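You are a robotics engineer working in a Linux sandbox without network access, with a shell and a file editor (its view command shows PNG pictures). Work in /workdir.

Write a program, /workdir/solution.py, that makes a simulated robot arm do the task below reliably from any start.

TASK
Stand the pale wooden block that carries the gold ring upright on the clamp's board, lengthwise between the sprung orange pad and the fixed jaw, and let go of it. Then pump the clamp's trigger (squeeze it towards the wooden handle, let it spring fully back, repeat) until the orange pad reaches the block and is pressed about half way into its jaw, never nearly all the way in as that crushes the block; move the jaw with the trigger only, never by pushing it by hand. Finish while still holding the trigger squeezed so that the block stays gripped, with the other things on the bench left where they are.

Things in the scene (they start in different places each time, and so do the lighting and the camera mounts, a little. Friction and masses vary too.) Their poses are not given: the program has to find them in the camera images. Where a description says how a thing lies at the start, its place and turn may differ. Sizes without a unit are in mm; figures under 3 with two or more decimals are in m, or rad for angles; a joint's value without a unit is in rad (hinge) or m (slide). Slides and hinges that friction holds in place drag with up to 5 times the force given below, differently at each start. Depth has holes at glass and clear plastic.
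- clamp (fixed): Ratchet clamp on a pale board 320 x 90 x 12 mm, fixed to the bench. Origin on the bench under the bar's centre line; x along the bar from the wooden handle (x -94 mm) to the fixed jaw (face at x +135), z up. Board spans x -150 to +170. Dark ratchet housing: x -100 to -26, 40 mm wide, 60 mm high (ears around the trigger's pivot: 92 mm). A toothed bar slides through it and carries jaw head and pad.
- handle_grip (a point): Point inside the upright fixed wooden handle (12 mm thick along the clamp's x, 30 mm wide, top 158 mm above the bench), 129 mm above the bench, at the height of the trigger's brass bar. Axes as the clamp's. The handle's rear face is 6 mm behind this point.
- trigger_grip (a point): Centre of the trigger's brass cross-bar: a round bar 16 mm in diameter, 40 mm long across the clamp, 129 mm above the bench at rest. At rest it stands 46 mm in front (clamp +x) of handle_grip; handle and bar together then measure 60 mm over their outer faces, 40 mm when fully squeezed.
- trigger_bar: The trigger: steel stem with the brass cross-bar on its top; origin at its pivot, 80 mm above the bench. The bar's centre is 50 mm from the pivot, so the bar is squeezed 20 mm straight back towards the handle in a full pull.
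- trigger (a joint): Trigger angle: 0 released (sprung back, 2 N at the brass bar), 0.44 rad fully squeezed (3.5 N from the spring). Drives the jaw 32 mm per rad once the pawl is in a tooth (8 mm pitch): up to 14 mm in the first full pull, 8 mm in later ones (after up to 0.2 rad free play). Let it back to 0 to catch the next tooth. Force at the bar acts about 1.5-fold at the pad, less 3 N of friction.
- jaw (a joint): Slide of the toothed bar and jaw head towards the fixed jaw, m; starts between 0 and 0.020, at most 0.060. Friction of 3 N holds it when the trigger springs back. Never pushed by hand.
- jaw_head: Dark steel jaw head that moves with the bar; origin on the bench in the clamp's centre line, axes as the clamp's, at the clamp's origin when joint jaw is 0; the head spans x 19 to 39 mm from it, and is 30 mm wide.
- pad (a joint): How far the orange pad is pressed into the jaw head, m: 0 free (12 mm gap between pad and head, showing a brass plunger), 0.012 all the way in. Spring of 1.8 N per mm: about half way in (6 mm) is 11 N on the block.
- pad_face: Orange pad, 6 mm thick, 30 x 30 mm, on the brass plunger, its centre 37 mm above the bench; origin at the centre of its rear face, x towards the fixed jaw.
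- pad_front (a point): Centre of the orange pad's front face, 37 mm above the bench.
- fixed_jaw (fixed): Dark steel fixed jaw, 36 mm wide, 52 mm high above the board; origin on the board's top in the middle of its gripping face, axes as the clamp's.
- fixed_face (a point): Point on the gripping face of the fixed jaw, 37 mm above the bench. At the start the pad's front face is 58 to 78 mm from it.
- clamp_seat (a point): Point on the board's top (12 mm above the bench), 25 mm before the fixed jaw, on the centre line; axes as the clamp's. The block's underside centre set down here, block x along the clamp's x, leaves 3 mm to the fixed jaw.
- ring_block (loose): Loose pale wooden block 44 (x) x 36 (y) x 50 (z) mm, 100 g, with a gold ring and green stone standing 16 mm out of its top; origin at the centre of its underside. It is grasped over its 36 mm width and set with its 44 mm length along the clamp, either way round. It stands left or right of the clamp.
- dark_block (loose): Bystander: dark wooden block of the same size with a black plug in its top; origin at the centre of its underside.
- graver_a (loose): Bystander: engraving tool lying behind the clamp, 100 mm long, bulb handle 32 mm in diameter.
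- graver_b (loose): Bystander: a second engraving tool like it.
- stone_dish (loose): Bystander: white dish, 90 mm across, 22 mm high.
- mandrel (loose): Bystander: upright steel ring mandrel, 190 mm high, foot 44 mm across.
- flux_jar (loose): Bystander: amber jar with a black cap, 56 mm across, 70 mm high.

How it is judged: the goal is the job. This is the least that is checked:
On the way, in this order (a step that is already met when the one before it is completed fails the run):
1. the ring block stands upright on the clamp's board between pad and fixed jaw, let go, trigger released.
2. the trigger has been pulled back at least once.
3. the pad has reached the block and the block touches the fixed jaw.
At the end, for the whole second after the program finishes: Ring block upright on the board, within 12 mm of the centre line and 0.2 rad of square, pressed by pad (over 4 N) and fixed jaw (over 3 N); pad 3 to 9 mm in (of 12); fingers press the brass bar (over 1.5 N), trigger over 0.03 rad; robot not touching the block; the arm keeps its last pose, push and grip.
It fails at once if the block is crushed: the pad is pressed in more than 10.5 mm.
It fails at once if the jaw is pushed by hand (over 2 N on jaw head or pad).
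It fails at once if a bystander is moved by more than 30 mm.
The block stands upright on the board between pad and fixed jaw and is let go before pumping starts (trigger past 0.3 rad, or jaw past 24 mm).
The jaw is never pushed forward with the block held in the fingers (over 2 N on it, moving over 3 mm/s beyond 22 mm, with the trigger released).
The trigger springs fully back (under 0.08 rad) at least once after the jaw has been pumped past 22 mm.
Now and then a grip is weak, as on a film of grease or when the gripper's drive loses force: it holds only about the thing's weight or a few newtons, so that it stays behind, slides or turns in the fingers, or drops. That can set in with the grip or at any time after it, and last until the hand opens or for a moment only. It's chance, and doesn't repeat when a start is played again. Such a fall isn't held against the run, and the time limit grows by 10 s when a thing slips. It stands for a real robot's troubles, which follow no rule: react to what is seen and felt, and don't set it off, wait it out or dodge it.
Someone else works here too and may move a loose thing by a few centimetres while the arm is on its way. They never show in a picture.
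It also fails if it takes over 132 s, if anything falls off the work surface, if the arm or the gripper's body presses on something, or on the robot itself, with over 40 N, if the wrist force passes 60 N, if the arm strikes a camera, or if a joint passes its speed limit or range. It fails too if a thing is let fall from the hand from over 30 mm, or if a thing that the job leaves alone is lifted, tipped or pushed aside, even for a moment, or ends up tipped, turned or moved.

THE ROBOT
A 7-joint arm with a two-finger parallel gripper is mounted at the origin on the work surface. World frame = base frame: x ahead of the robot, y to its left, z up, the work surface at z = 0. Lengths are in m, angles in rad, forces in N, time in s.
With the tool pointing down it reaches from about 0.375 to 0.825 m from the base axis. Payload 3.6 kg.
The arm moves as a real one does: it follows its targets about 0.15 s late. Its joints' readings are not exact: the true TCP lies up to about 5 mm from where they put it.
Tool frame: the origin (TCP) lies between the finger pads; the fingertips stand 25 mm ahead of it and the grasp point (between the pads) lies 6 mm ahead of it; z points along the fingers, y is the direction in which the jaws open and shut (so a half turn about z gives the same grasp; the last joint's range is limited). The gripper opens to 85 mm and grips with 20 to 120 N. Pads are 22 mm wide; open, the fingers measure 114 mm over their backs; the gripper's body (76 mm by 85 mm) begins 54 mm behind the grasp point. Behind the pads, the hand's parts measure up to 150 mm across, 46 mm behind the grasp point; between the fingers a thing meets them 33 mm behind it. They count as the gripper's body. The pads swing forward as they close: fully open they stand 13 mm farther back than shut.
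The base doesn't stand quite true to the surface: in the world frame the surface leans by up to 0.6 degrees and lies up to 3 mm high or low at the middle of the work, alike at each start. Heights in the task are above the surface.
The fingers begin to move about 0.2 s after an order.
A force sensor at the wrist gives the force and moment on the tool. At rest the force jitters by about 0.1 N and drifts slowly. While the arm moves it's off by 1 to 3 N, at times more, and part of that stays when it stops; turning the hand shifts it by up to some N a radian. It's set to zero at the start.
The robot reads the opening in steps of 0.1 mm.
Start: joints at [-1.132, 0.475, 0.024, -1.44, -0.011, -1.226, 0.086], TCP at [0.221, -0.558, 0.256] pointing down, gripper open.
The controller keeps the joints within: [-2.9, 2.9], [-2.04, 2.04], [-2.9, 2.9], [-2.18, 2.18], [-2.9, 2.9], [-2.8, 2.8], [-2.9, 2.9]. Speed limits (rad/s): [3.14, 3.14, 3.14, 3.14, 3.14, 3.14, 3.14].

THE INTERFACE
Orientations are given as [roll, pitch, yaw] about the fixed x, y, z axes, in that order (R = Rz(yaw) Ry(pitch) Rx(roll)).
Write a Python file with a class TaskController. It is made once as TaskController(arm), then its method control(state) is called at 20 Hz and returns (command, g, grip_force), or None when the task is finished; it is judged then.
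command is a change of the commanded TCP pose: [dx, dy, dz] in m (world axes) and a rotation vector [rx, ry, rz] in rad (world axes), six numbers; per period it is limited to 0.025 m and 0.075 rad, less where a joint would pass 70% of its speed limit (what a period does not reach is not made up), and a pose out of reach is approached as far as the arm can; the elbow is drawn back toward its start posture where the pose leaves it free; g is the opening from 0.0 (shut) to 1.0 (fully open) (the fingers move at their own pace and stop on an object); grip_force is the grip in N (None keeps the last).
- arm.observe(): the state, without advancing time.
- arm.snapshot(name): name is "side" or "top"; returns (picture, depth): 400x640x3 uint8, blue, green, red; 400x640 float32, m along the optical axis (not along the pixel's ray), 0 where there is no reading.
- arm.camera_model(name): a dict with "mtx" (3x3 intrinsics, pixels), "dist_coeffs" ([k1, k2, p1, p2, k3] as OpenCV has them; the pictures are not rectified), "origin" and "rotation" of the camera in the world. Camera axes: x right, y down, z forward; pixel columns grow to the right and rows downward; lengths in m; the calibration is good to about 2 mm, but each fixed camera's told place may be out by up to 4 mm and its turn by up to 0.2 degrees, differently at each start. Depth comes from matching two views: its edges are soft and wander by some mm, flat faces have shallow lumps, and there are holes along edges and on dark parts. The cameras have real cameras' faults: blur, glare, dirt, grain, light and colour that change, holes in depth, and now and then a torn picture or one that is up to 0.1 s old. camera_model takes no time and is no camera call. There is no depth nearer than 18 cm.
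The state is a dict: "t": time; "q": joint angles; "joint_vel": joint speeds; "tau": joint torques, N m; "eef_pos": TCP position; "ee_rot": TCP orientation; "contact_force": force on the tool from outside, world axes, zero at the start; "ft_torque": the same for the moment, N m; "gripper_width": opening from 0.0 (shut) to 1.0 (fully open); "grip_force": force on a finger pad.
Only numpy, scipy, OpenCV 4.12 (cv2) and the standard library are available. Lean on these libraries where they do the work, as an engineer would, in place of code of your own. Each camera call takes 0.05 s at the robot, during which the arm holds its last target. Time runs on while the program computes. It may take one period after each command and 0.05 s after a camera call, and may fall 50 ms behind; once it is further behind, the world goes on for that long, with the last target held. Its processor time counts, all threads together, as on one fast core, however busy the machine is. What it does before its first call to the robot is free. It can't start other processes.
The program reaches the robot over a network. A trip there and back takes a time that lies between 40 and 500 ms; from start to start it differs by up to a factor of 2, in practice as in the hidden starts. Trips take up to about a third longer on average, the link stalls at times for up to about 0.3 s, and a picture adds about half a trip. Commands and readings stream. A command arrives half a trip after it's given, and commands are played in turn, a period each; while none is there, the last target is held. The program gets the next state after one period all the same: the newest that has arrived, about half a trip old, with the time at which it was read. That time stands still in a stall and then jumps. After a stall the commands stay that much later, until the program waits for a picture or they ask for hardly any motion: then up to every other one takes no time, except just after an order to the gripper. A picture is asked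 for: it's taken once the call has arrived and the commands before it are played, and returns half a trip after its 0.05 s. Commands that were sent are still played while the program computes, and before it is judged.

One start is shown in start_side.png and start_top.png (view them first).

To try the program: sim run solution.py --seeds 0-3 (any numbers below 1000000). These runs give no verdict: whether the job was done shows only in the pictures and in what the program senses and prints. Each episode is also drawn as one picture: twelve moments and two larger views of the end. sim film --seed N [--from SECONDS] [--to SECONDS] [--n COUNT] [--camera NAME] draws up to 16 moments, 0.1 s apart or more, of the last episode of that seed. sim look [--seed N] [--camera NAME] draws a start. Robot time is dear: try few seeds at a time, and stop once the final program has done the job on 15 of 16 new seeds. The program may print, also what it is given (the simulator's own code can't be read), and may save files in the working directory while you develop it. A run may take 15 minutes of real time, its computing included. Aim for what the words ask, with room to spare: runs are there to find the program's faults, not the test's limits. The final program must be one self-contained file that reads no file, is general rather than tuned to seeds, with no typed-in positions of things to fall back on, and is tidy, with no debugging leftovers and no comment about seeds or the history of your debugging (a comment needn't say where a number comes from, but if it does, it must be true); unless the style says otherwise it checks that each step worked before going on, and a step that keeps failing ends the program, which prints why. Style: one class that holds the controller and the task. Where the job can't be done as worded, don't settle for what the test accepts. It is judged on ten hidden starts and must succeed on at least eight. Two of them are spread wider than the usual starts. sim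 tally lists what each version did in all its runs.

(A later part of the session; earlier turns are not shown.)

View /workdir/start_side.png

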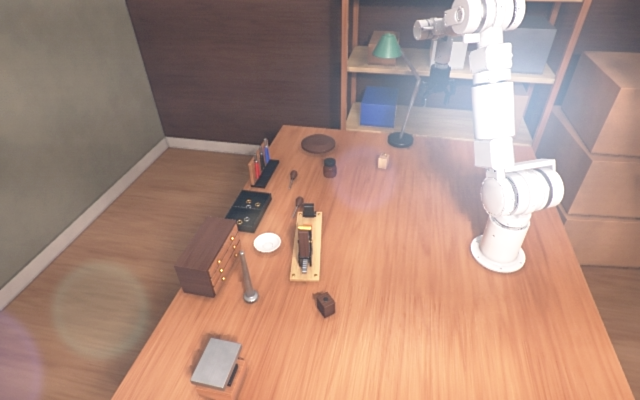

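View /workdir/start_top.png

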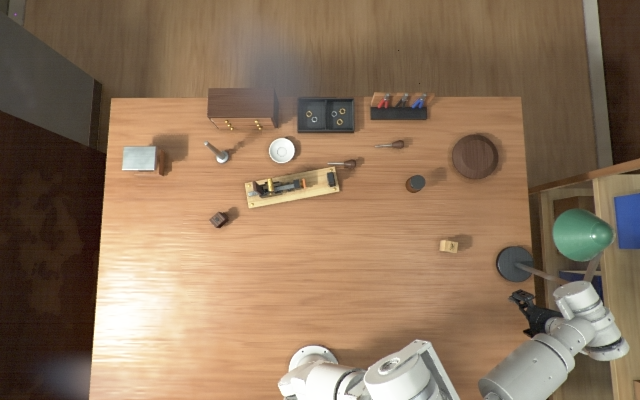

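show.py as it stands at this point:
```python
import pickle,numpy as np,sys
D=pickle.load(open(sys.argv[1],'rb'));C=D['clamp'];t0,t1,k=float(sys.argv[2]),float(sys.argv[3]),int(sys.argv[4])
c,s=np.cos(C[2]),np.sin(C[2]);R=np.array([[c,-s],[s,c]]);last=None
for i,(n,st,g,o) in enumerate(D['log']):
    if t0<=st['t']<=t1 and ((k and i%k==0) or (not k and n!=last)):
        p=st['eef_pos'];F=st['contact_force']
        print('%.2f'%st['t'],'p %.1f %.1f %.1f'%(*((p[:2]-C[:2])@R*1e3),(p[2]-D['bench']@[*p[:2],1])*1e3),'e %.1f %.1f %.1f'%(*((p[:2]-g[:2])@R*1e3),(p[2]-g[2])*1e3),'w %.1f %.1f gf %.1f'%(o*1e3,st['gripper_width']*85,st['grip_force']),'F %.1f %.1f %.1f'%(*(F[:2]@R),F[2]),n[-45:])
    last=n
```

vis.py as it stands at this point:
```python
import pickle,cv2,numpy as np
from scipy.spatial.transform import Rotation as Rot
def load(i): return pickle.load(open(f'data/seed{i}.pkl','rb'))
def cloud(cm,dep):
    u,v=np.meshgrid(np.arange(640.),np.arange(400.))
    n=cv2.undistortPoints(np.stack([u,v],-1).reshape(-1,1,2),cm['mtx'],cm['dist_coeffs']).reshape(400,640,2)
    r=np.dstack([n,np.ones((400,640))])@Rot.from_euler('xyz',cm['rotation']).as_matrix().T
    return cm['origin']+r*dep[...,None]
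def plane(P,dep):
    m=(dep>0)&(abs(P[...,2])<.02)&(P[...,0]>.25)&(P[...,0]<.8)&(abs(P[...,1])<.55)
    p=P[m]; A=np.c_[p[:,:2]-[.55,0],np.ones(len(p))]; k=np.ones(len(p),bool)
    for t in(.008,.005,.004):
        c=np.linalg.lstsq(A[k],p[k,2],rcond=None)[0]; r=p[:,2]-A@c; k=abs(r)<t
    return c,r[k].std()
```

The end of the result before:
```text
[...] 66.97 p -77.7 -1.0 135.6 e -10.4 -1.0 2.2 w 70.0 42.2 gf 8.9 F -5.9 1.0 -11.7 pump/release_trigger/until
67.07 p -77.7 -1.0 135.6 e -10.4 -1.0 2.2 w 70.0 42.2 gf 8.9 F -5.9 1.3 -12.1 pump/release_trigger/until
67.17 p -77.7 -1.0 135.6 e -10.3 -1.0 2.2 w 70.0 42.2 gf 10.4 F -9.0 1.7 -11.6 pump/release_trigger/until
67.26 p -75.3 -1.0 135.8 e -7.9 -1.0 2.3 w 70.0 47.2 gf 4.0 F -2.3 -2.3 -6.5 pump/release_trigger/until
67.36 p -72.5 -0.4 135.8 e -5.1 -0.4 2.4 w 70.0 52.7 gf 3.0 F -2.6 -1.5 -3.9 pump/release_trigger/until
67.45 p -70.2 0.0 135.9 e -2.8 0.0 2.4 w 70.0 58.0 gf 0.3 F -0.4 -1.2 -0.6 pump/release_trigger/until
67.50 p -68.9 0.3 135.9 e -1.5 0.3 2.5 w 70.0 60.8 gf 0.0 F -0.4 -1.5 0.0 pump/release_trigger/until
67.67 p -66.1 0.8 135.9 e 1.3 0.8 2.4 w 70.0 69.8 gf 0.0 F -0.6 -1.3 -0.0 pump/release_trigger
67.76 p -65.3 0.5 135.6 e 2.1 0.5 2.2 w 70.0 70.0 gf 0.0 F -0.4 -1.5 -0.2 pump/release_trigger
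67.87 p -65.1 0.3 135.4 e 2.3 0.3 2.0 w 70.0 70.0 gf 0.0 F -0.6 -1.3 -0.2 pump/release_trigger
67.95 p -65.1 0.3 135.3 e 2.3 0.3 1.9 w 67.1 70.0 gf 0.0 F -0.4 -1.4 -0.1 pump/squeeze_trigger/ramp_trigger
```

```bash
cd /workdir; cat > sweep.py <<'E'

    def pump(s):
        s.grip=35; base=None
        for pull in range(7):
            rest=yield from s.release_trigger()
            yield from s.ramp_trigger(.056,.03)
            H=[];stop=False
            while s.opening>.0375 and not stop:
                yield from s.ramp_trigger(s.opening-.00024,.005)
                H.append((60-s.width()*1e3,s.state['grip_force']+(s.force()-rest)@s.axes()[0]/2))
                if base and 12<H[-1][0]<19 and np.median([h[1] for h in H[-5:]])>base+5: stop=True
            for i in range(24):
                yield
                H.append((60-s.width()*1e3,s.state['grip_force']+(s.force()-rest)@s.axes()[0]/2))
            H=np.array(H)
            print(pull,' '.join('%d:%.1f'%(x,np.median(H[abs(H[:,0]-x)<=.5,1])) for x in range(4,24) if (abs(H[:,0]-x)<=.5).any()),'end',H[-1].round(1))
            if pull==1: base=np.median(H[abs(H[:,0]-12)<1,1])
            if stop: return
E
cat solution.py devtail.py sweep.py > dev.py; sim run dev.py --seeds 6,7,9
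```

```text
seed 6: ran (105.32 s, 1.78 s of it while the program computed)
  peaks (forces smoothed over 0.04 s; joint_speed as a share of its limit): {'wrist_N': 39.42, 'joint_speed': 0.45}
  printed:
    data/run_7013.pkl
       0.0 s  clamp at [ 0.509  0.07  -1.632], jaw at 6 mm, block at [0.519 0.473 0.829]
      15.4 s  felt the clamp [ 2.5 -2.1  0.8] mm from where it was seen
      31.3 s  holding the block, 35.6 mm wide, at grip 2
      32.4 s  could not seat the block: it slipped out of the fingers
      43.5 s  holding the block, 35.6 mm wide, at grip 1
      54.8 s  set down -1.2 mm above the expected height
      60.3 s  block seated at [110.1   0.4] mm, turned -0.05 rad
      64.0 s  felt the handle 0.9 mm from where it was expected
    0 4:3.2 5:3.1 6:3.3 7:3.5 8:3.0 9:3.0 10:3.4 11:3.5 12:3.4 13:3.6 14:3.4 15:7.4 16:11.1 17:11.1 18:11.1 19:11.2 20:11.6 21:14.5 22:19.9 end [22.3 20. ]
    1 4:3.2 5:3.6 6:3.3 7:3.2 8:3.2 9:4.9 10:11.0 11:12.0 12:12.3 13:12.1 14:11.7 15:11.6 16:11.5 17:11.4 18:11.5 19:11.0 20:12.9 21:16.4 22:21.3 end [22.2 21.3]
    2 4:3.4 5:3.4 6:3.3 7:3.3 8:3.5 9:4.5 10:9.6 11:12.3 12:11.9 13:11.9 14:11.6 15:11.4 16:11.2 17:11.5 18:11.0 19:11.2 20:13.7 21:16.2 22:22.2 end [22.2 22.2]
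    3 4:3.3 5:3.2 6:3.2 7:3.2 8:3.3 9:3.9 10:10.6 11:12.1 12:12.0 13:11.9 14:11.8 15:11.5 16:11.2 17:11.6 18:11.1 19:11.2 20:13.6 21:16.6 22:22.4 end [22.2 22.4]
    4 4:3.2 5:3.4 6:3.4 7:3.4 8:3.4 9:4.5 10:9.5 11:13.0 12:13.4 13:14.1 14:14.4 15:14.8 16:15.3 17:15.8 18:16.4 19:16.9 20:19.8 21:25.0 22:28.0 end [22.1 28. ]
    5 4:3.2 5:3.1 6:3.4 7:6.7 8:16.0 9:21.7 10:22.6 11:22.5 12:22.9 13:23.2 14:23.6 15:23.8 end [15.5 23.9]
seed 7: ran (109.17 s, 1.99 s of it while the program computed)
  peaks (forces smoothed over 0.04 s; joint_speed as a share of its limit): {'wrist_N': 34.29, 'joint_speed': 0.43}
  printed:
    data/run_7014.pkl
       0.0 s  clamp at [ 0.579  0.131 -1.71 ], jaw at 0 mm, block at [ 0.579 -0.428 -0.073]
      15.6 s  felt the clamp [ 1.6 -1.5  0.3] mm from where it was seen
      30.8 s  holding the block, 35.6 mm wide, at grip 2
      31.8 s  could not seat the block: it slipped out of the fingers
      46.9 s  holding the block, 35.6 mm wide, at grip 2
      59.0 s  set down 0.7 mm above the expected height
      64.4 s  block seated at [109.1   0.8] mm, turned 0.10 rad
      68.2 s  felt the handle 0.6 mm from where it was expected
    0 4:3.6 5:3.2 6:4.3 7:10.9 8:12.7 9:12.6 10:12.0 11:11.6 12:11.5 13:11.5 14:11.8 15:11.6 16:11.4 17:10.8 18:10.6 19:11.0 20:11.9 21:14.8 22:21.3 end [22.2 21.3]
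    1 4:3.8 5:3.7 6:3.7 7:3.1 8:3.6 9:4.2 10:10.1 11:12.2 12:11.7 13:11.9 14:11.8 15:11.1 16:11.4 17:10.8 18:11.0 19:10.6 20:11.8 21:15.3 22:20.4 end [22.3 20.4]
    2 4:3.2 5:3.2 6:3.1 7:3.2 8:3.5 9:5.0 10:10.0 11:12.0 12:11.9 13:11.9 14:11.3 15:11.3 16:10.8 17:11.1 18:11.1 19:10.6 20:10.6 21:13.3 22:17.4 end [22.3 17.4]
    3 4:3.0 5:3.3 6:3.2 7:3.2 8:3.2 9:5.0 10:10.9 11:12.0 12:11.6 13:11.5 14:11.2 15:11.1 16:11.1 17:11.4 18:11.0 19:10.9 20:10.7 21:12.9 22:17.9 end [22.3 17.9]
    4 4:3.6 5:3.4 6:3.7 7:3.2 8:3.5 9:4.5 10:10.6 11:12.4 12:13.1 13:13.7 14:14.0 15:14.5 16:15.0 17:15.6 18:16.0 19:16.4 20:17.2 21:19.9 22:25.1 end [22.2 25.1]
    5 4:3.1 5:3.3 6:5.5 7:12.7 8:19.3 9:21.3 10:21.7 11:22.5 12:22.9 13:23.3 14:23.2 15:23.5 end [14.5 23.5]
seed 9: ran (76.13 s, 1.65 s of it while the program computed)
  peaks (forces smoothed over 0.04 s; joint_speed as a share of its limit): {'wrist_N': 30.28, 'joint_speed': 0.42}; upsets: ['ring_block was moved 22 mm at 18.1 s']
  printed:
    data/run_7015.pkl
       0.0 s  clamp at [ 0.62   0.026 -1.441], jaw at 20 mm, block at [0.507 0.326 0.629]
      14.9 s  felt the clamp [ 4.3 -6.4  2.6] mm from where it was seen
      18.6 s  no pale block in sight
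      33.9 s  holding the block, 35.6 mm wide, at grip 2
      44.9 s  set down 1.0 mm above the expected height
      50.4 s  block seated at [109.    3.4] mm, turned -0.02 rad
      54.0 s  felt the handle 0.9 mm from where it was expected
    0 4:3.2 5:3.1 6:3.4 7:3.4 8:3.4 9:3.6 10:3.4 11:5.0 12:10.4 13:10.1 14:9.9 15:9.7 16:10.1 17:10.0 18:9.4 19:9.3 20:9.2 21:11.0 22:15.2 end [22.4 15.1]
    1 4:3.5 5:4.0 6:3.3 7:3.4 8:3.4 9:4.6 10:9.8 11:10.5 12:10.3 13:10.1 14:9.9 15:9.8 16:9.8 17:9.7 18:9.5 19:9.4 20:11.6 21:14.2 22:22.4 end [22.2 22.4]
    2 4:3.5 5:3.4 6:3.5 7:3.4 8:3.4 9:4.2 10:9.5 11:11.3 12:11.6 13:12.3 14:12.9 15:13.5 16:14.1 17:14.3 18:15.1 19:15.5 20:18.1 21:23.3 22:25.7 end [21.7 25.7]
seed 6 drawn, picture: /workdir/pics/film_18_6.png
seed 7 drawn, picture: /workdir/pics/film_18_7.png
seed 9 drawn, picture: /workdir/pics/film_18_9.png
3 run
```

```bash
cd /workdir; python3 show.py data/run_7013.pkl 29.5 34 2; python3 show.py data/run_7014.pkl 29.8 32.5 2;  python3 show.py data/run_7015.pkl 14 26 0; sim film --seed 6 --from 30.5 --to 33.5 --n 8; python3 -c "
import pickle,cv2,numpy as np
ims=[]
for f in (7013,7014,7015):
    S=pickle.load(open(f'data/run_{f}.pkl','rb'))['snaps'];print([(n,round(t,1)) for n,t,_ in S])
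    ims+= [r[0] for n,t,r in S[2:] if n=='top']
ims=ims[:9]
cv2.imwrite('z1.png',np.vstack([np.hstack(ims[i*3:i*3+3]) for i in range(3)]))"
```

View /workdir/z1.png

```text
29.50 p -408.1 -16.9 98.0 e -1.4 -1.8 47.8 w 85.0 85.0 gf 0.0 F 3.8 -4.6 1.3 pt/seat_block/pick_block/turn_over_block/move
29.63 p -411.6 -18.5 90.4 e -5.0 -3.4 45.4 w 85.0 85.0 gf 0.0 F 3.3 -4.5 -0.0 pt/seat_block/pick_block/turn_over_block/move
29.73 p -411.7 -16.9 82.5 e -5.1 -1.8 39.5 w 85.0 85.0 gf 0.0 F 3.5 -5.0 -0.0 pt/seat_block/pick_block/turn_over_block/move
29.82 p -409.1 -15.1 75.0 e -2.5 0.1 32.0 w 85.0 85.0 gf 0.0 F 4.5 -4.5 -0.2 mpt/seat_block/pick_block/close_on_block/wait
29.93 p -405.8 -13.7 65.4 e 0.8 1.4 22.4 w 85.0 85.0 gf 0.0 F 3.6 -5.1 0.1 mpt/seat_block/pick_block/close_on_block/wait
30.03 p -404.5 -12.8 56.4 e 2.1 2.4 13.4 w 85.0 85.0 gf 0.0 F 3.7 -4.4 -0.4 mpt/seat_block/pick_block/close_on_block/wait
30.13 p -403.8 -12.4 49.5 e 2.8 2.8 6.5 w 0.0 85.0 gf 0.0 F 3.9 -4.8 -0.3 attempt/seat_block/pick_block/close_on_block
30.23 p -404.1 -12.8 45.4 e 2.5 2.3 2.4 w 0.0 85.0 gf 0.0 F 3.6 -4.9 0.0 attempt/seat_block/pick_block/close_on_block
30.33 p -406.1 -15.3 43.6 e 0.5 -0.2 0.6 w 0.0 85.0 gf 0.0 F 4.0 -4.5 0.2 attempt/seat_block/pick_block/close_on_block
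30.43 p -407.9 -17.7 42.9 e -1.3 -2.6 -0.1 w 0.0 85.0 gf 0.0 F 4.1 -5.2 0.2 attempt/seat_block/pick_block/close_on_block
30.52 p -409.1 -20.3 42.3 e -2.5 -5.2 -0.7 w 0.0 85.0 gf 0.0 F 4.3 -4.9 0.1 attempt/seat_block/pick_block/close_on_block
30.63 p -409.3 -19.8 42.6 e -2.7 -4.7 -0.4 w 0.0 85.0 gf 0.0 F 4.0 -4.9 0.1 attempt/seat_block/pick_block/close_on_block
30.72 p -408.0 -17.9 43.0 e -1.4 -2.8 -0.0 w 0.0 78.4 gf 0.0 F 3.6 -4.7 -0.5 attempt/seat_block/pick_block/close_on_block
30.83 p -406.9 -16.2 43.1 e -0.2 -1.1 0.1 w 0.0 62.4 gf 0.0 F 3.6 -4.6 -0.1 attempt/seat_block/pick_block/close_on_block
30.84 p -406.8 -16.1 43.1 e -0.2 -1.0 0.1 w 0.0 61.2 gf 0.0 F 3.6 -4.5 -0.2 attempt/seat_block/pick_block/close_on_block
31.00 p -406.1 -15.0 43.3 e 0.5 0.2 0.3 w 0.0 37.3 gf 0.2 F 3.8 -4.6 0.3 attempt/seat_block/pick_block/close_on_block
31.11 p -407.1 -14.3 43.5 e -0.5 0.9 0.5 w 0.0 35.6 gf 21.9 F 3.6 -4.7 1.3 attempt/seat_block/pick_block/close_on_block
31.23 p -407.1 -14.3 43.5 e -0.5 0.9 0.5 w 0.0 35.6 gf 21.9 F 3.9 -4.6 1.3 attempt/seat_block/pick_block/close_on_block
31.31 p -407.1 -14.3 43.5 e -0.5 0.8 -1.9 w 0.0 35.6 gf 22.0 F 3.4 -4.5 1.2 attempt/seat_block/carry_block/move
31.43 p -407.0 -14.8 43.5 e -0.4 0.4 -7.5 w 0.0 35.6 gf 22.0 F 3.5 -4.5 1.4 attempt/seat_block/carry_block/move
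31.53 p -407.0 -15.0 43.5 e -0.3 0.1 -15.5 w 0.0 35.6 gf 22.0 F 3.7 -4.6 1.5 attempt/seat_block/carry_block/move
31.62 p -406.9 -15.2 43.5 e -0.3 -0.0 -23.5 w 0.0 35.6 gf 22.0 F 3.6 -4.6 1.6 attempt/seat_block/carry_block/move
31.73 p -406.9 -15.4 43.5 e -0.3 -0.2 -31.5 w 0.0 35.6 gf 21.8 F 3.7 -4.9 0.5 attempt/seat_block/carry_block/move
31.82 p -406.6 -16.0 43.6 e 0.1 -0.9 -39.4 w 0.0 35.7 gf 9.7 F 3.9 -5.2 -1.0 attempt/seat_block/carry_block/move
31.93 p -406.3 -16.7 44.6 e 0.4 -1.6 -46.0 w 0.0 35.8 gf 7.3 F 3.4 -5.2 -1.4 attempt/seat_block/carry_block/move
32.03 p -406.2 -17.0 50.3 e 0.5 -1.9 -45.2 w 0.0 35.8 gf 6.0 F 3.5 -4.7 -0.8 attempt/seat_block/carry_block/move
32.13 p -406.8 -16.6 59.4 e -0.2 -1.4 -37.7 w 0.0 35.7 gf 4.4 F 3.5 -4.4 -0.3 attempt/seat_block/carry_block/move
32.23 p -407.3 -16.4 68.5 e -0.6 1.6 -28.5 w 0.0 35.6 gf 7.0 F 3.9 -4.5 -0.6 attempt/seat_block/carry_block/move
32.33 p -407.5 -16.5 76.5 e -0.9 8.3 -20.6 w 0.0 31.9 gf 0.0 F 4.2 -5.2 0.5 attempt/seat_block/carry_block/move
32.40 p -407.4 -16.1 82.9 e 0.1 0.2 2.1 w 50.0 20.0 gf 0.0 F 4.0 -4.6 0.4 attempt/back_off/wait
32.53 p -407.1 -15.5 92.2 e 0.4 0.7 11.3 w 50.0 0.4 gf 0.0 F 3.7 -4.6 0.1 attempt/back_off/wait
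32.63 p -406.9 -15.4 95.8 e 0.6 0.8 15.0 w 50.0 0.0 gf 0.0 F 3.4 -4.6 0.3 attempt/back_off/wait
32.72 p -406.9 -15.9 97.3 e 0.6 0.3 16.4 w 50.0 0.0 gf 0.0 F 3.8 -4.9 -0.6 attempt/back_off/wait
32.83 p -406.3 -18.1 98.6 e 1.2 -1.9 17.7 w 50.0 0.0 gf 0.0 F 2.9 -4.3 1.1 attempt/back_off/wait
32.92 p -408.9 -18.7 92.6 e -1.4 -2.4 11.8 w 50.0 0.0 gf 0.0 F 2.4 -5.0 -0.3 attempt/back_off/wait
33.02 p -409.3 -17.5 86.9 e -1.8 -1.2 3.1 w 50.0 7.1 gf 0.0 F 3.5 -4.7 -0.2 attempt/back_off/move
33.12 p -408.7 -16.9 83.9 e -1.2 -0.7 -6.9 w 50.0 23.2 gf 0.0 F 3.9 -4.8 0.0 attempt/back_off/move
33.23 p -407.7 -16.3 82.6 e -0.2 -0.1 -18.0 w 50.0 38.1 gf 0.0 F 3.9 -5.0 0.2 attempt/back_off/move
33.30 p -407.1 -16.2 81.9 e 0.4 0.0 -25.4 w 50.0 48.9 gf 0.0 F 3.9 -5.0 0.5 attempt/back_off/move
33.42 p -406.6 -16.5 81.1 e 0.9 -0.2 -28.9 w 50.0 49.9 gf 0.0 F 4.1 -4.8 0.1 attempt/back_off/move
33.53 p -406.6 -16.9 81.2 e 0.9 -0.7 -33.5 w 85.0 49.9 gf 0.0 F 3.8 -4.4 -0.1 ttempt/seat_block/look_from_aside/travel/move
33.63 p -406.5 -17.6 83.0 e 1.0 -1.4 -42.5 w 85.0 49.9 gf 0.0 F 3.7 -5.2 -0.9 ttempt/seat_block/look_from_aside/travel/move
33.73 p -406.8 -17.6 90.8 e 1.2 -0.7 -48.1 w 85.0 49.9 gf 0.0 F 3.8 -4.7 -0.4 ttempt/seat_block/look_from_aside/travel/move
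33.81 p -407.4 -17.1 98.3 e 2.1 1.6 -53.9 w 85.0 49.9 gf 0.0 F 3.6 -4.6 0.1 ttempt/seat_block/look_from_aside/travel/move
33.93 p -407.6 -16.7 106.8 e 4.2 4.9 -57.2 w 85.0 49.9 gf 0.0 F 4.0 -4.6 0.7 ttempt/seat_block/look_from_aside/travel/move
29.86 p 550.8 78.9 43.5 e -1.5 0.2 0.5 w 0.0 85.0 gf 0.0 F -0.8 -2.4 -0.1 attempt/seat_block/pick_block/close_on_block
29.98 p 550.6 78.0 42.7 e -1.7 -0.7 -0.3 w 0.0 85.0 gf 0.0 F -0.9 -2.2 0.3 attempt/seat_block/pick_block/close_on_block
30.08 p 550.7 77.3 42.3 e -1.6 -1.4 -0.7 w 0.0 85.0 gf 0.0 F -0.8 -2.4 -0.1 attempt/seat_block/pick_block/close_on_block
30.18 p 551.3 77.7 42.7 e -1.0 -1.0 -0.3 w 0.0 84.5 gf 0.0 F -0.9 -2.2 0.3 attempt/seat_block/pick_block/close_on_block
30.27 p 551.6 78.0 43.0 e -0.7 -0.8 -0.0 w 0.0 74.0 gf 0.0 F -0.8 -2.3 0.2 attempt/seat_block/pick_block/close_on_block
30.38 p 551.8 78.2 43.1 e -0.5 -0.6 0.1 w 0.0 58.8 gf 0.0 F -0.7 -2.4 -0.1 attempt/seat_block/pick_block/close_on_block
30.48 p 552.0 78.3 43.2 e -0.3 -0.5 0.2 w 0.0 42.5 gf 0.0 F -0.9 -2.4 0.2 attempt/seat_block/pick_block/close_on_block
30.58 p 552.4 79.5 43.4 e 0.1 0.8 0.4 w 0.0 35.6 gf 22.5 F -0.6 -1.0 1.2 attempt/seat_block/pick_block/close_on_block
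30.68 p 552.4 79.5 43.5 e 0.1 0.8 0.5 w 0.0 35.6 gf 22.4 F -0.9 -2.2 0.9 attempt/seat_block/pick_block/close_on_block
30.78 p 552.4 79.5 43.4 e 0.1 0.8 -0.4 w 0.0 35.6 gf 21.8 F -0.8 -2.2 0.8 attempt/seat_block/carry_block/move
30.87 p 552.4 79.2 43.4 e 0.1 0.5 -4.4 w 0.0 35.8 gf 6.5 F -0.6 -2.1 0.3 attempt/seat_block/carry_block/move
30.98 p 552.3 78.8 43.3 e 0.0 0.1 -11.7 w 0.0 35.8 gf 6.0 F -0.7 -2.1 0.2 attempt/seat_block/carry_block/move
31.05 p 552.3 78.7 43.3 e 0.0 -0.0 -19.7 w 0.0 35.8 gf 6.0 F -0.7 -2.0 0.2 attempt/seat_block/carry_block/move
31.18 p 552.2 78.5 43.4 e -0.1 -0.3 -27.6 w 0.0 35.8 gf 5.9 F -0.6 -2.1 -0.6 attempt/seat_block/carry_block/move
31.28 p 552.0 78.1 44.0 e -0.3 -0.7 -35.0 w 0.0 35.8 gf 5.8 F -0.7 -2.2 -0.5 attempt/seat_block/carry_block/move
31.38 p 551.5 77.3 45.4 e -0.8 -1.5 -41.6 w 0.0 35.8 gf 5.5 F -1.0 -2.4 -1.1 attempt/seat_block/carry_block/move
31.48 p 551.6 77.0 52.5 e -0.7 -1.7 -42.5 w 0.0 35.8 gf 4.3 F -1.0 -2.1 -0.9 attempt/seat_block/carry_block/move
31.58 p 551.9 77.5 62.5 e -0.4 -1.3 -38.4 w 0.0 35.7 gf 5.6 F -0.7 -2.3 -1.1 attempt/seat_block/carry_block/move
31.68 p 552.1 77.9 71.5 e -0.2 -0.8 -32.2 w 0.0 35.5 gf 6.0 F -0.8 -2.6 -0.7 attempt/seat_block/carry_block/move
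31.77 p 552.0 77.9 79.5 e 0.0 0.0 0.0 w 50.0 24.8 gf 0.0 F -0.5 -2.3 -0.1 attempt/back_off/wait
31.88 p 552.2 78.2 88.5 e 0.1 0.2 9.0 w 50.0 7.5 gf 0.0 F -1.2 -2.0 -0.6 attempt/back_off/wait
31.98 p 552.2 78.3 96.0 e 0.2 0.4 16.5 w 50.0 0.0 gf 0.0 F -0.9 -2.4 -0.4 attempt/back_off/wait
32.07 p 552.3 78.4 100.5 e 0.2 0.5 21.1 w 50.0 0.0 gf 0.0 F -0.7 -2.5 0.4 attempt/back_off/wait
32.18 p 553.2 79.8 101.4 e 1.1 1.9 21.9 w 50.0 0.0 gf 0.0 F -0.8 -2.4 1.5 attempt/back_off/wait
32.28 p 553.2 80.3 90.6 e 1.2 2.3 11.2 w 50.0 0.5 gf 0.0 F -1.1 -2.2 -1.6 attempt/back_off/wait
32.38 p 552.5 78.4 84.9 e 0.4 0.5 4.5 w 50.0 13.2 gf 0.0 F -0.6 -2.2 -0.1 attempt/back_off/move
32.48 p 552.4 78.2 82.5 e 0.4 0.2 -3.0 w 50.0 29.4 gf 0.0 F -1.2 -2.1 0.1 attempt/back_off/move
14.94 p 124.0 -0.4 77.4 e 0.9 -0.4 0.0 w 0.0 0.0 gf 2.3 F -4.1 -0.3 1.3 attempt/feel_fixed_jaw/move
15.57 p 123.0 1.0 77.4 e 15.3 1.0 -34.2 w 85.0 0.0 gf 0.0 F 0.1 -0.4 -0.6 ttempt/seat_block/look_from_aside/travel/move
18.38 p -359.4 -122.0 208.2 e 54.2 11.4 38.0 w 85.0 85.0 gf 0.0 F -0.7 -0.6 0.9 attempt/seat_block/look_from_aside/wait
18.63 p -404.5 -133.0 191.9 e 10.3 1.4 21.9 w 85.0 85.0 gf 0.0 F -0.4 -0.5 -0.4 ttempt/seat_block/look_from_aside/travel/move
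21.01 p -470.6 -187.9 167.0 e 45.9 42.6 -3.2 w 85.0 85.0 gf 0.0 F 1.1 0.4 -0.7 attempt/seat_block/look_from_aside/wait
21.26 p -505.0 -222.3 167.6 e 11.5 8.2 -2.4 w 85.0 85.0 gf 0.0 F -0.2 0.3 -0.4 attempt/seat_block/look_from_aside
22.70 p -516.6 -230.8 170.4 e -1.5 -1.1 0.7 w 85.0 85.0 gf 0.0 F -0.5 0.1 -0.3 attempt/seat_block/pick_block/travel/move
24.08 p -363.3 -129.1 132.0 e -57.8 -36.5 35.2 w 85.0 85.0 gf 0.0 F -0.2 -0.2 0.1 seat_block/pick_block/lower_around_block/move
24.66 p -306.2 -92.7 97.5 e -0.6 -0.1 30.5 w 85.0 85.0 gf 0.0 F 0.0 -0.1 0.3 ck/pick_block/lower_around_block/settle/until
25.16 p -307.0 -93.6 68.1 e -1.4 -0.9 1.8 w 85.0 85.0 gf 0.0 F -0.5 0.1 -0.2 seat_block/pick_block/lower_around_block/feel
picture: /workdir/pics/part_0_6.png
[('top', 0.0), ('side', 0.0), ('top', 19.2), ('side', 19.2), ('top', 35.6), ('side', 35.6), ('top', 58.8), ('side', 58.8)]
[('top', 0.0), ('side', 0.0), ('top', 19.1), ('side', 19.1), ('top', 35.1), ('side', 35.1), ('top', 63.1), ('side', 63.1)]
[('top', 0.0), ('side', 0.0), ('top', 18.6), ('side', 18.6), ('top', 21.3), ('side', 21.3), ('top', 48.9), ('side', 48.9)]
```

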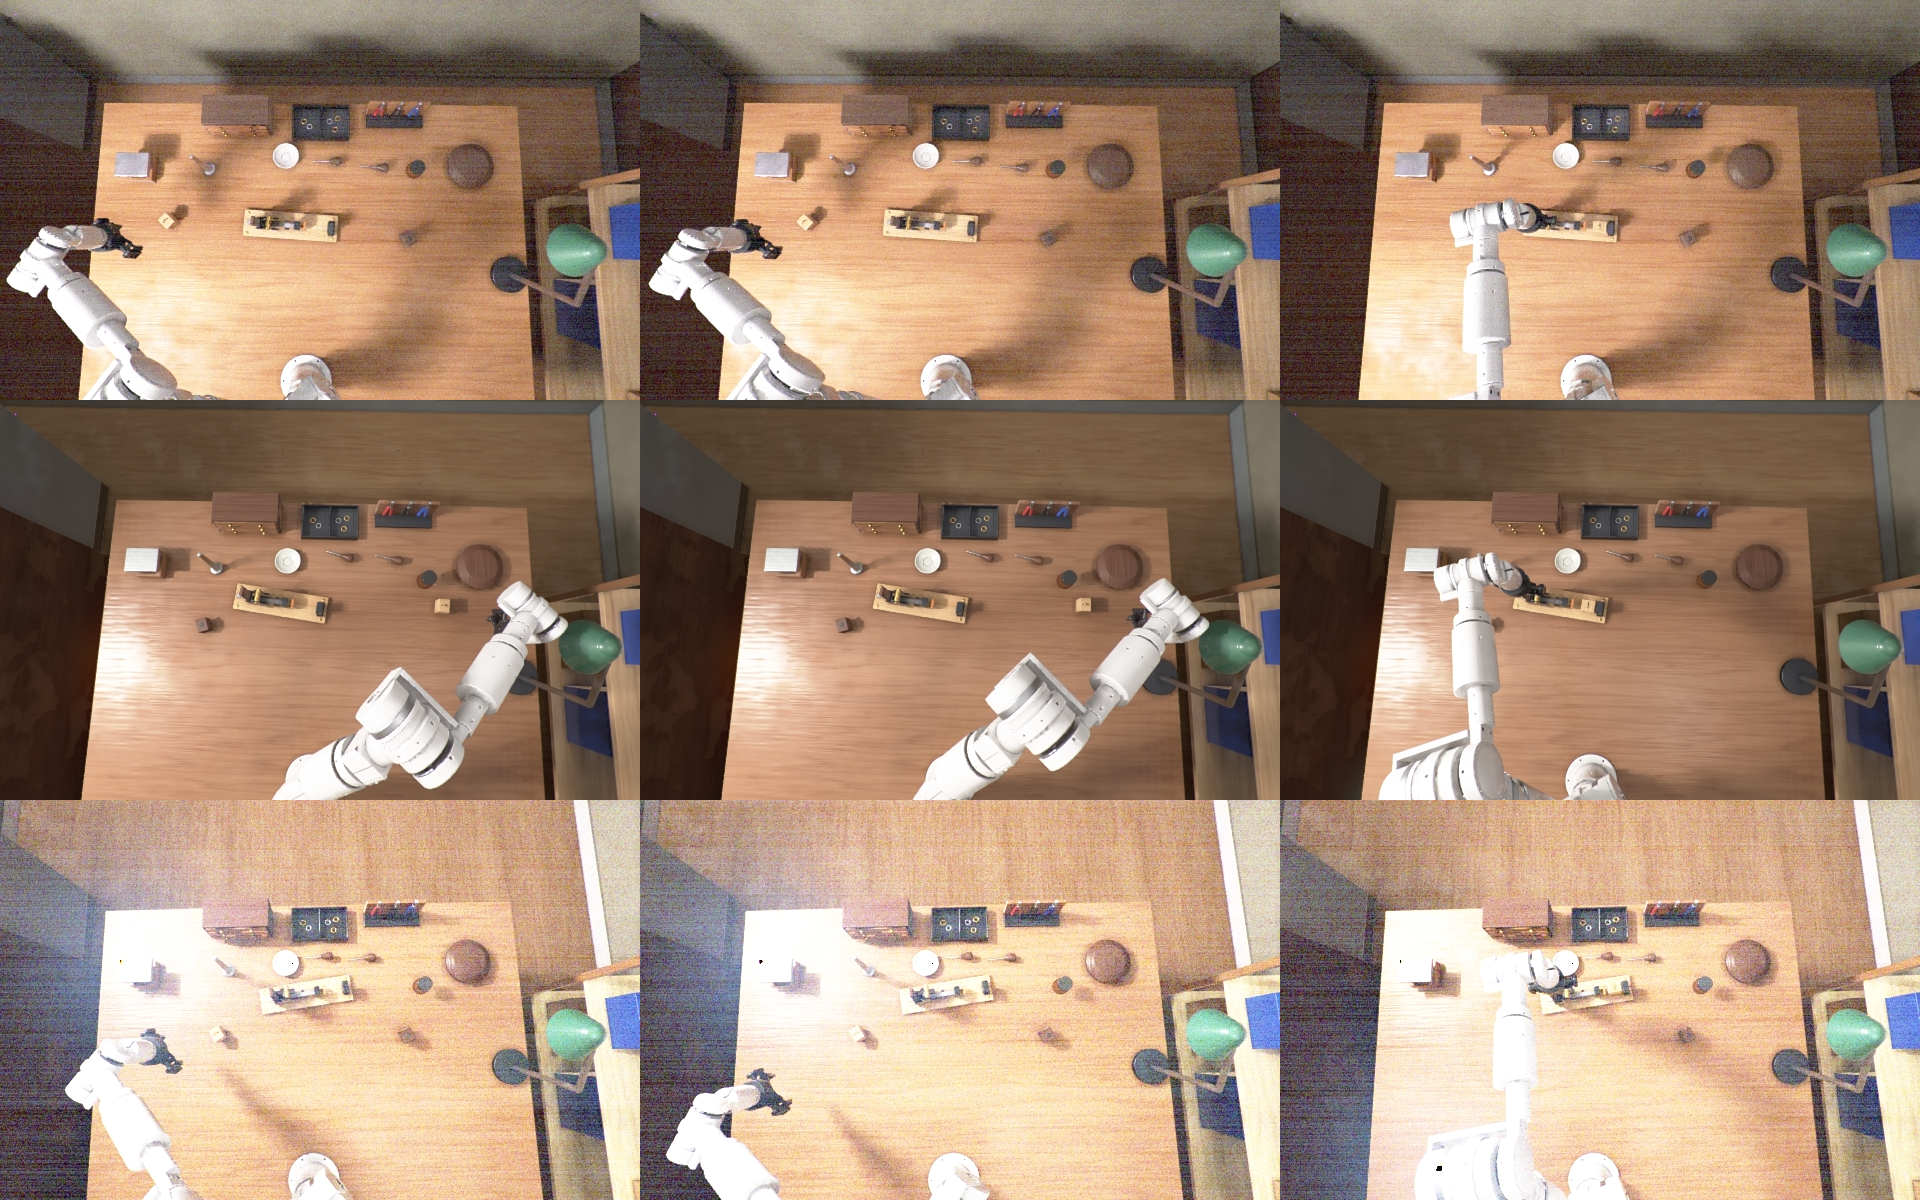

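```bash
cd /workdir; cat > replay.py <<'E'
import pickle,sys,time,numpy as np
exec(open('solution.py').read())
for f in sys.argv[1:]:
    D=pickle.load(open(f,'rb'));S=list(D['snaps']);print(f)
    class A:
        def camera_model(s,n): return D['cm'][n]
        def snapshot(s,n):
            x=S.pop(0);assert x[0]==n;return x[2]
    c=TaskController(A());c.control(D['log'][0][1])
    while len(S)>1:
        t=S[0][1];e=min(D['log'],key=lambda l:abs(l[1]['t']-t));c.goal=e[2];t0=time.process_time()
        V=[c.take_view(n) for n in('top','side')]
        B=[c.fit_block(V,xy) for xy in c.block_candidates(V[0])]
        print('  t',round(t,1),round(time.process_time()-t0,2),[(*b.pose.round(3).tolist(),b.upright,round(float(b.explained),2),round(float(b.brightness),2)) for b in B if b and b.explained>.5])
E
python3 replay.py data/run_*.pkl; python3 -c "
from vis import *
for i in (0,3,7):
  d=load(i);P=cloud(d['cm']['top'],d['top'][0][1]);m=(d['top'][0][1]>0)&(P[...,0]>.36)&(P[...,1]<-.45)&(P[...,1]>-.8)&(P[...,2]>.3)
  im=d['top'][0][0].astype(int);m&=im[...,1]>im[...,2]+10
  print(np.percentile(P[m],[1,50,99],axis=0).round(3).tolist())
"
```

```text
data/run_5408.pkl
   0.0 s  clamp at [ 0.521 -0.006 -1.53 ], jaw at 16 mm, block at [0.574 0.252 2.038]
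  t 22.7 0.65 [(0.562, 0.274, 1.939, True, 0.85, 1.43), (0.496, -0.348, 0.463, True, 0.84, 0.85), (0.671, -0.393, 0.0, True, 0.56, 0.65)]
  t 51.2 0.44 [(0.495, -0.348, 0.535, True, 0.88, 0.6), (0.527, -0.121, 1.682, True, 0.78, 1.27), (0.672, -0.392, 1.598, True, 0.58, 0.64)]
data/run_5411.pkl
   0.0 s  clamp at [ 0.568  0.072 -1.781], jaw at 14 mm, block at [ 0.457 -0.211  2.525]
  t 19.4 0.34 [(0.457, -0.213, 2.489, True, 0.87, 1.28), (0.459, 0.329, 0.022, False, 0.8, 0.7), (0.646, -0.386, 0.017, True, 0.57, 0.63)]
  t 44.7 0.37 [(0.542, -0.032, 1.45, True, 0.85, 1.36), (0.646, -0.383, 0.121, True, 0.64, 0.63)]
data/run_7013.pkl
   0.0 s  clamp at [ 0.509  0.07  -1.632], jaw at 6 mm, block at [0.519 0.473 0.829]
  t 19.2 0.32 [(0.467, -0.338, 0.442, True, 0.8, 0.71), (0.518, 0.476, 0.85, True, 0.67, 1.2), (0.71, -0.378, 0.004, True, 0.54, 0.54)]
  t 35.6 0.4 [(0.468, -0.338, 0.413, True, 0.82, 0.71), (0.514, 0.479, 0.818, True, 0.72, 1.06), (0.708, -0.377, -0.008, True, 0.54, 0.52), (0.738, -0.526, 2.86, True, 0.52, 0.82)]
  t 58.8 0.51 [(0.467, -0.338, 0.434, True, 0.85, 0.7), (0.502, -0.041, 1.46, True, 0.84, 1.48), (0.708, -0.377, 0.006, True, 0.54, 0.57)]
data/run_7014.pkl
   0.0 s  clamp at [ 0.579  0.131 -1.71 ], jaw at 0 mm, block at [ 0.579 -0.428 -0.073]
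  t 19.1 0.65 [(0.58, -0.429, -0.046, True, 0.81, 1.61), (0.492, 0.373, 0.293, True, 0.87, 0.73), (0.673, -0.385, -0.027, True, 0.59, 0.62)]
  t 35.1 0.59 [(0.491, 0.374, 0.278, True, 0.87, 0.74), (0.583, -0.432, 0.042, True, 0.85, 1.63), (0.673, -0.386, 0.781, True, 0.55, 0.63)]
  t 63.1 0.43 [(0.564, 0.021, 1.529, True, 0.83, 1.57), (0.672, -0.383, 1.146, True, 0.62, 0.75)]
data/run_7015.pkl
   0.0 s  clamp at [ 0.62   0.026 -1.441], jaw at 20 mm, block at [0.507 0.326 0.629]
  t 18.6 0.49 [(0.471, -0.324, 0.525, True, 0.86, 0.68), (0.489, 0.314, 0.639, True, 0.62, 1.04), (0.643, -0.397, 0.0, True, 0.58, 0.65)]
  t 21.3 0.63 [(0.471, -0.326, 0.527, True, 0.83, 0.67), (0.489, 0.316, 0.518, True, 0.87, 1.17), (0.643, -0.398, -0.0, True, 0.57, 0.67)]
  t 48.9 0.38 [(0.471, -0.325, 0.464, True, 0.83, 0.64), (0.638, -0.083, 1.685, True, 0.84, 1.35), (0.646, -0.4, 1.279, True, 0.59, 0.71)]
[[0.391, -0.628, 0.429], [0.443, -0.583, 0.468], [0.496, -0.552, 0.508]]
[[0.39, -0.635, 0.433], [0.442, -0.584, 0.47], [0.496, -0.553, 0.511]]
[[0.388, -0.628, 0.426], [0.438, -0.585, 0.466], [0.491, -0.554, 0.507]]
```

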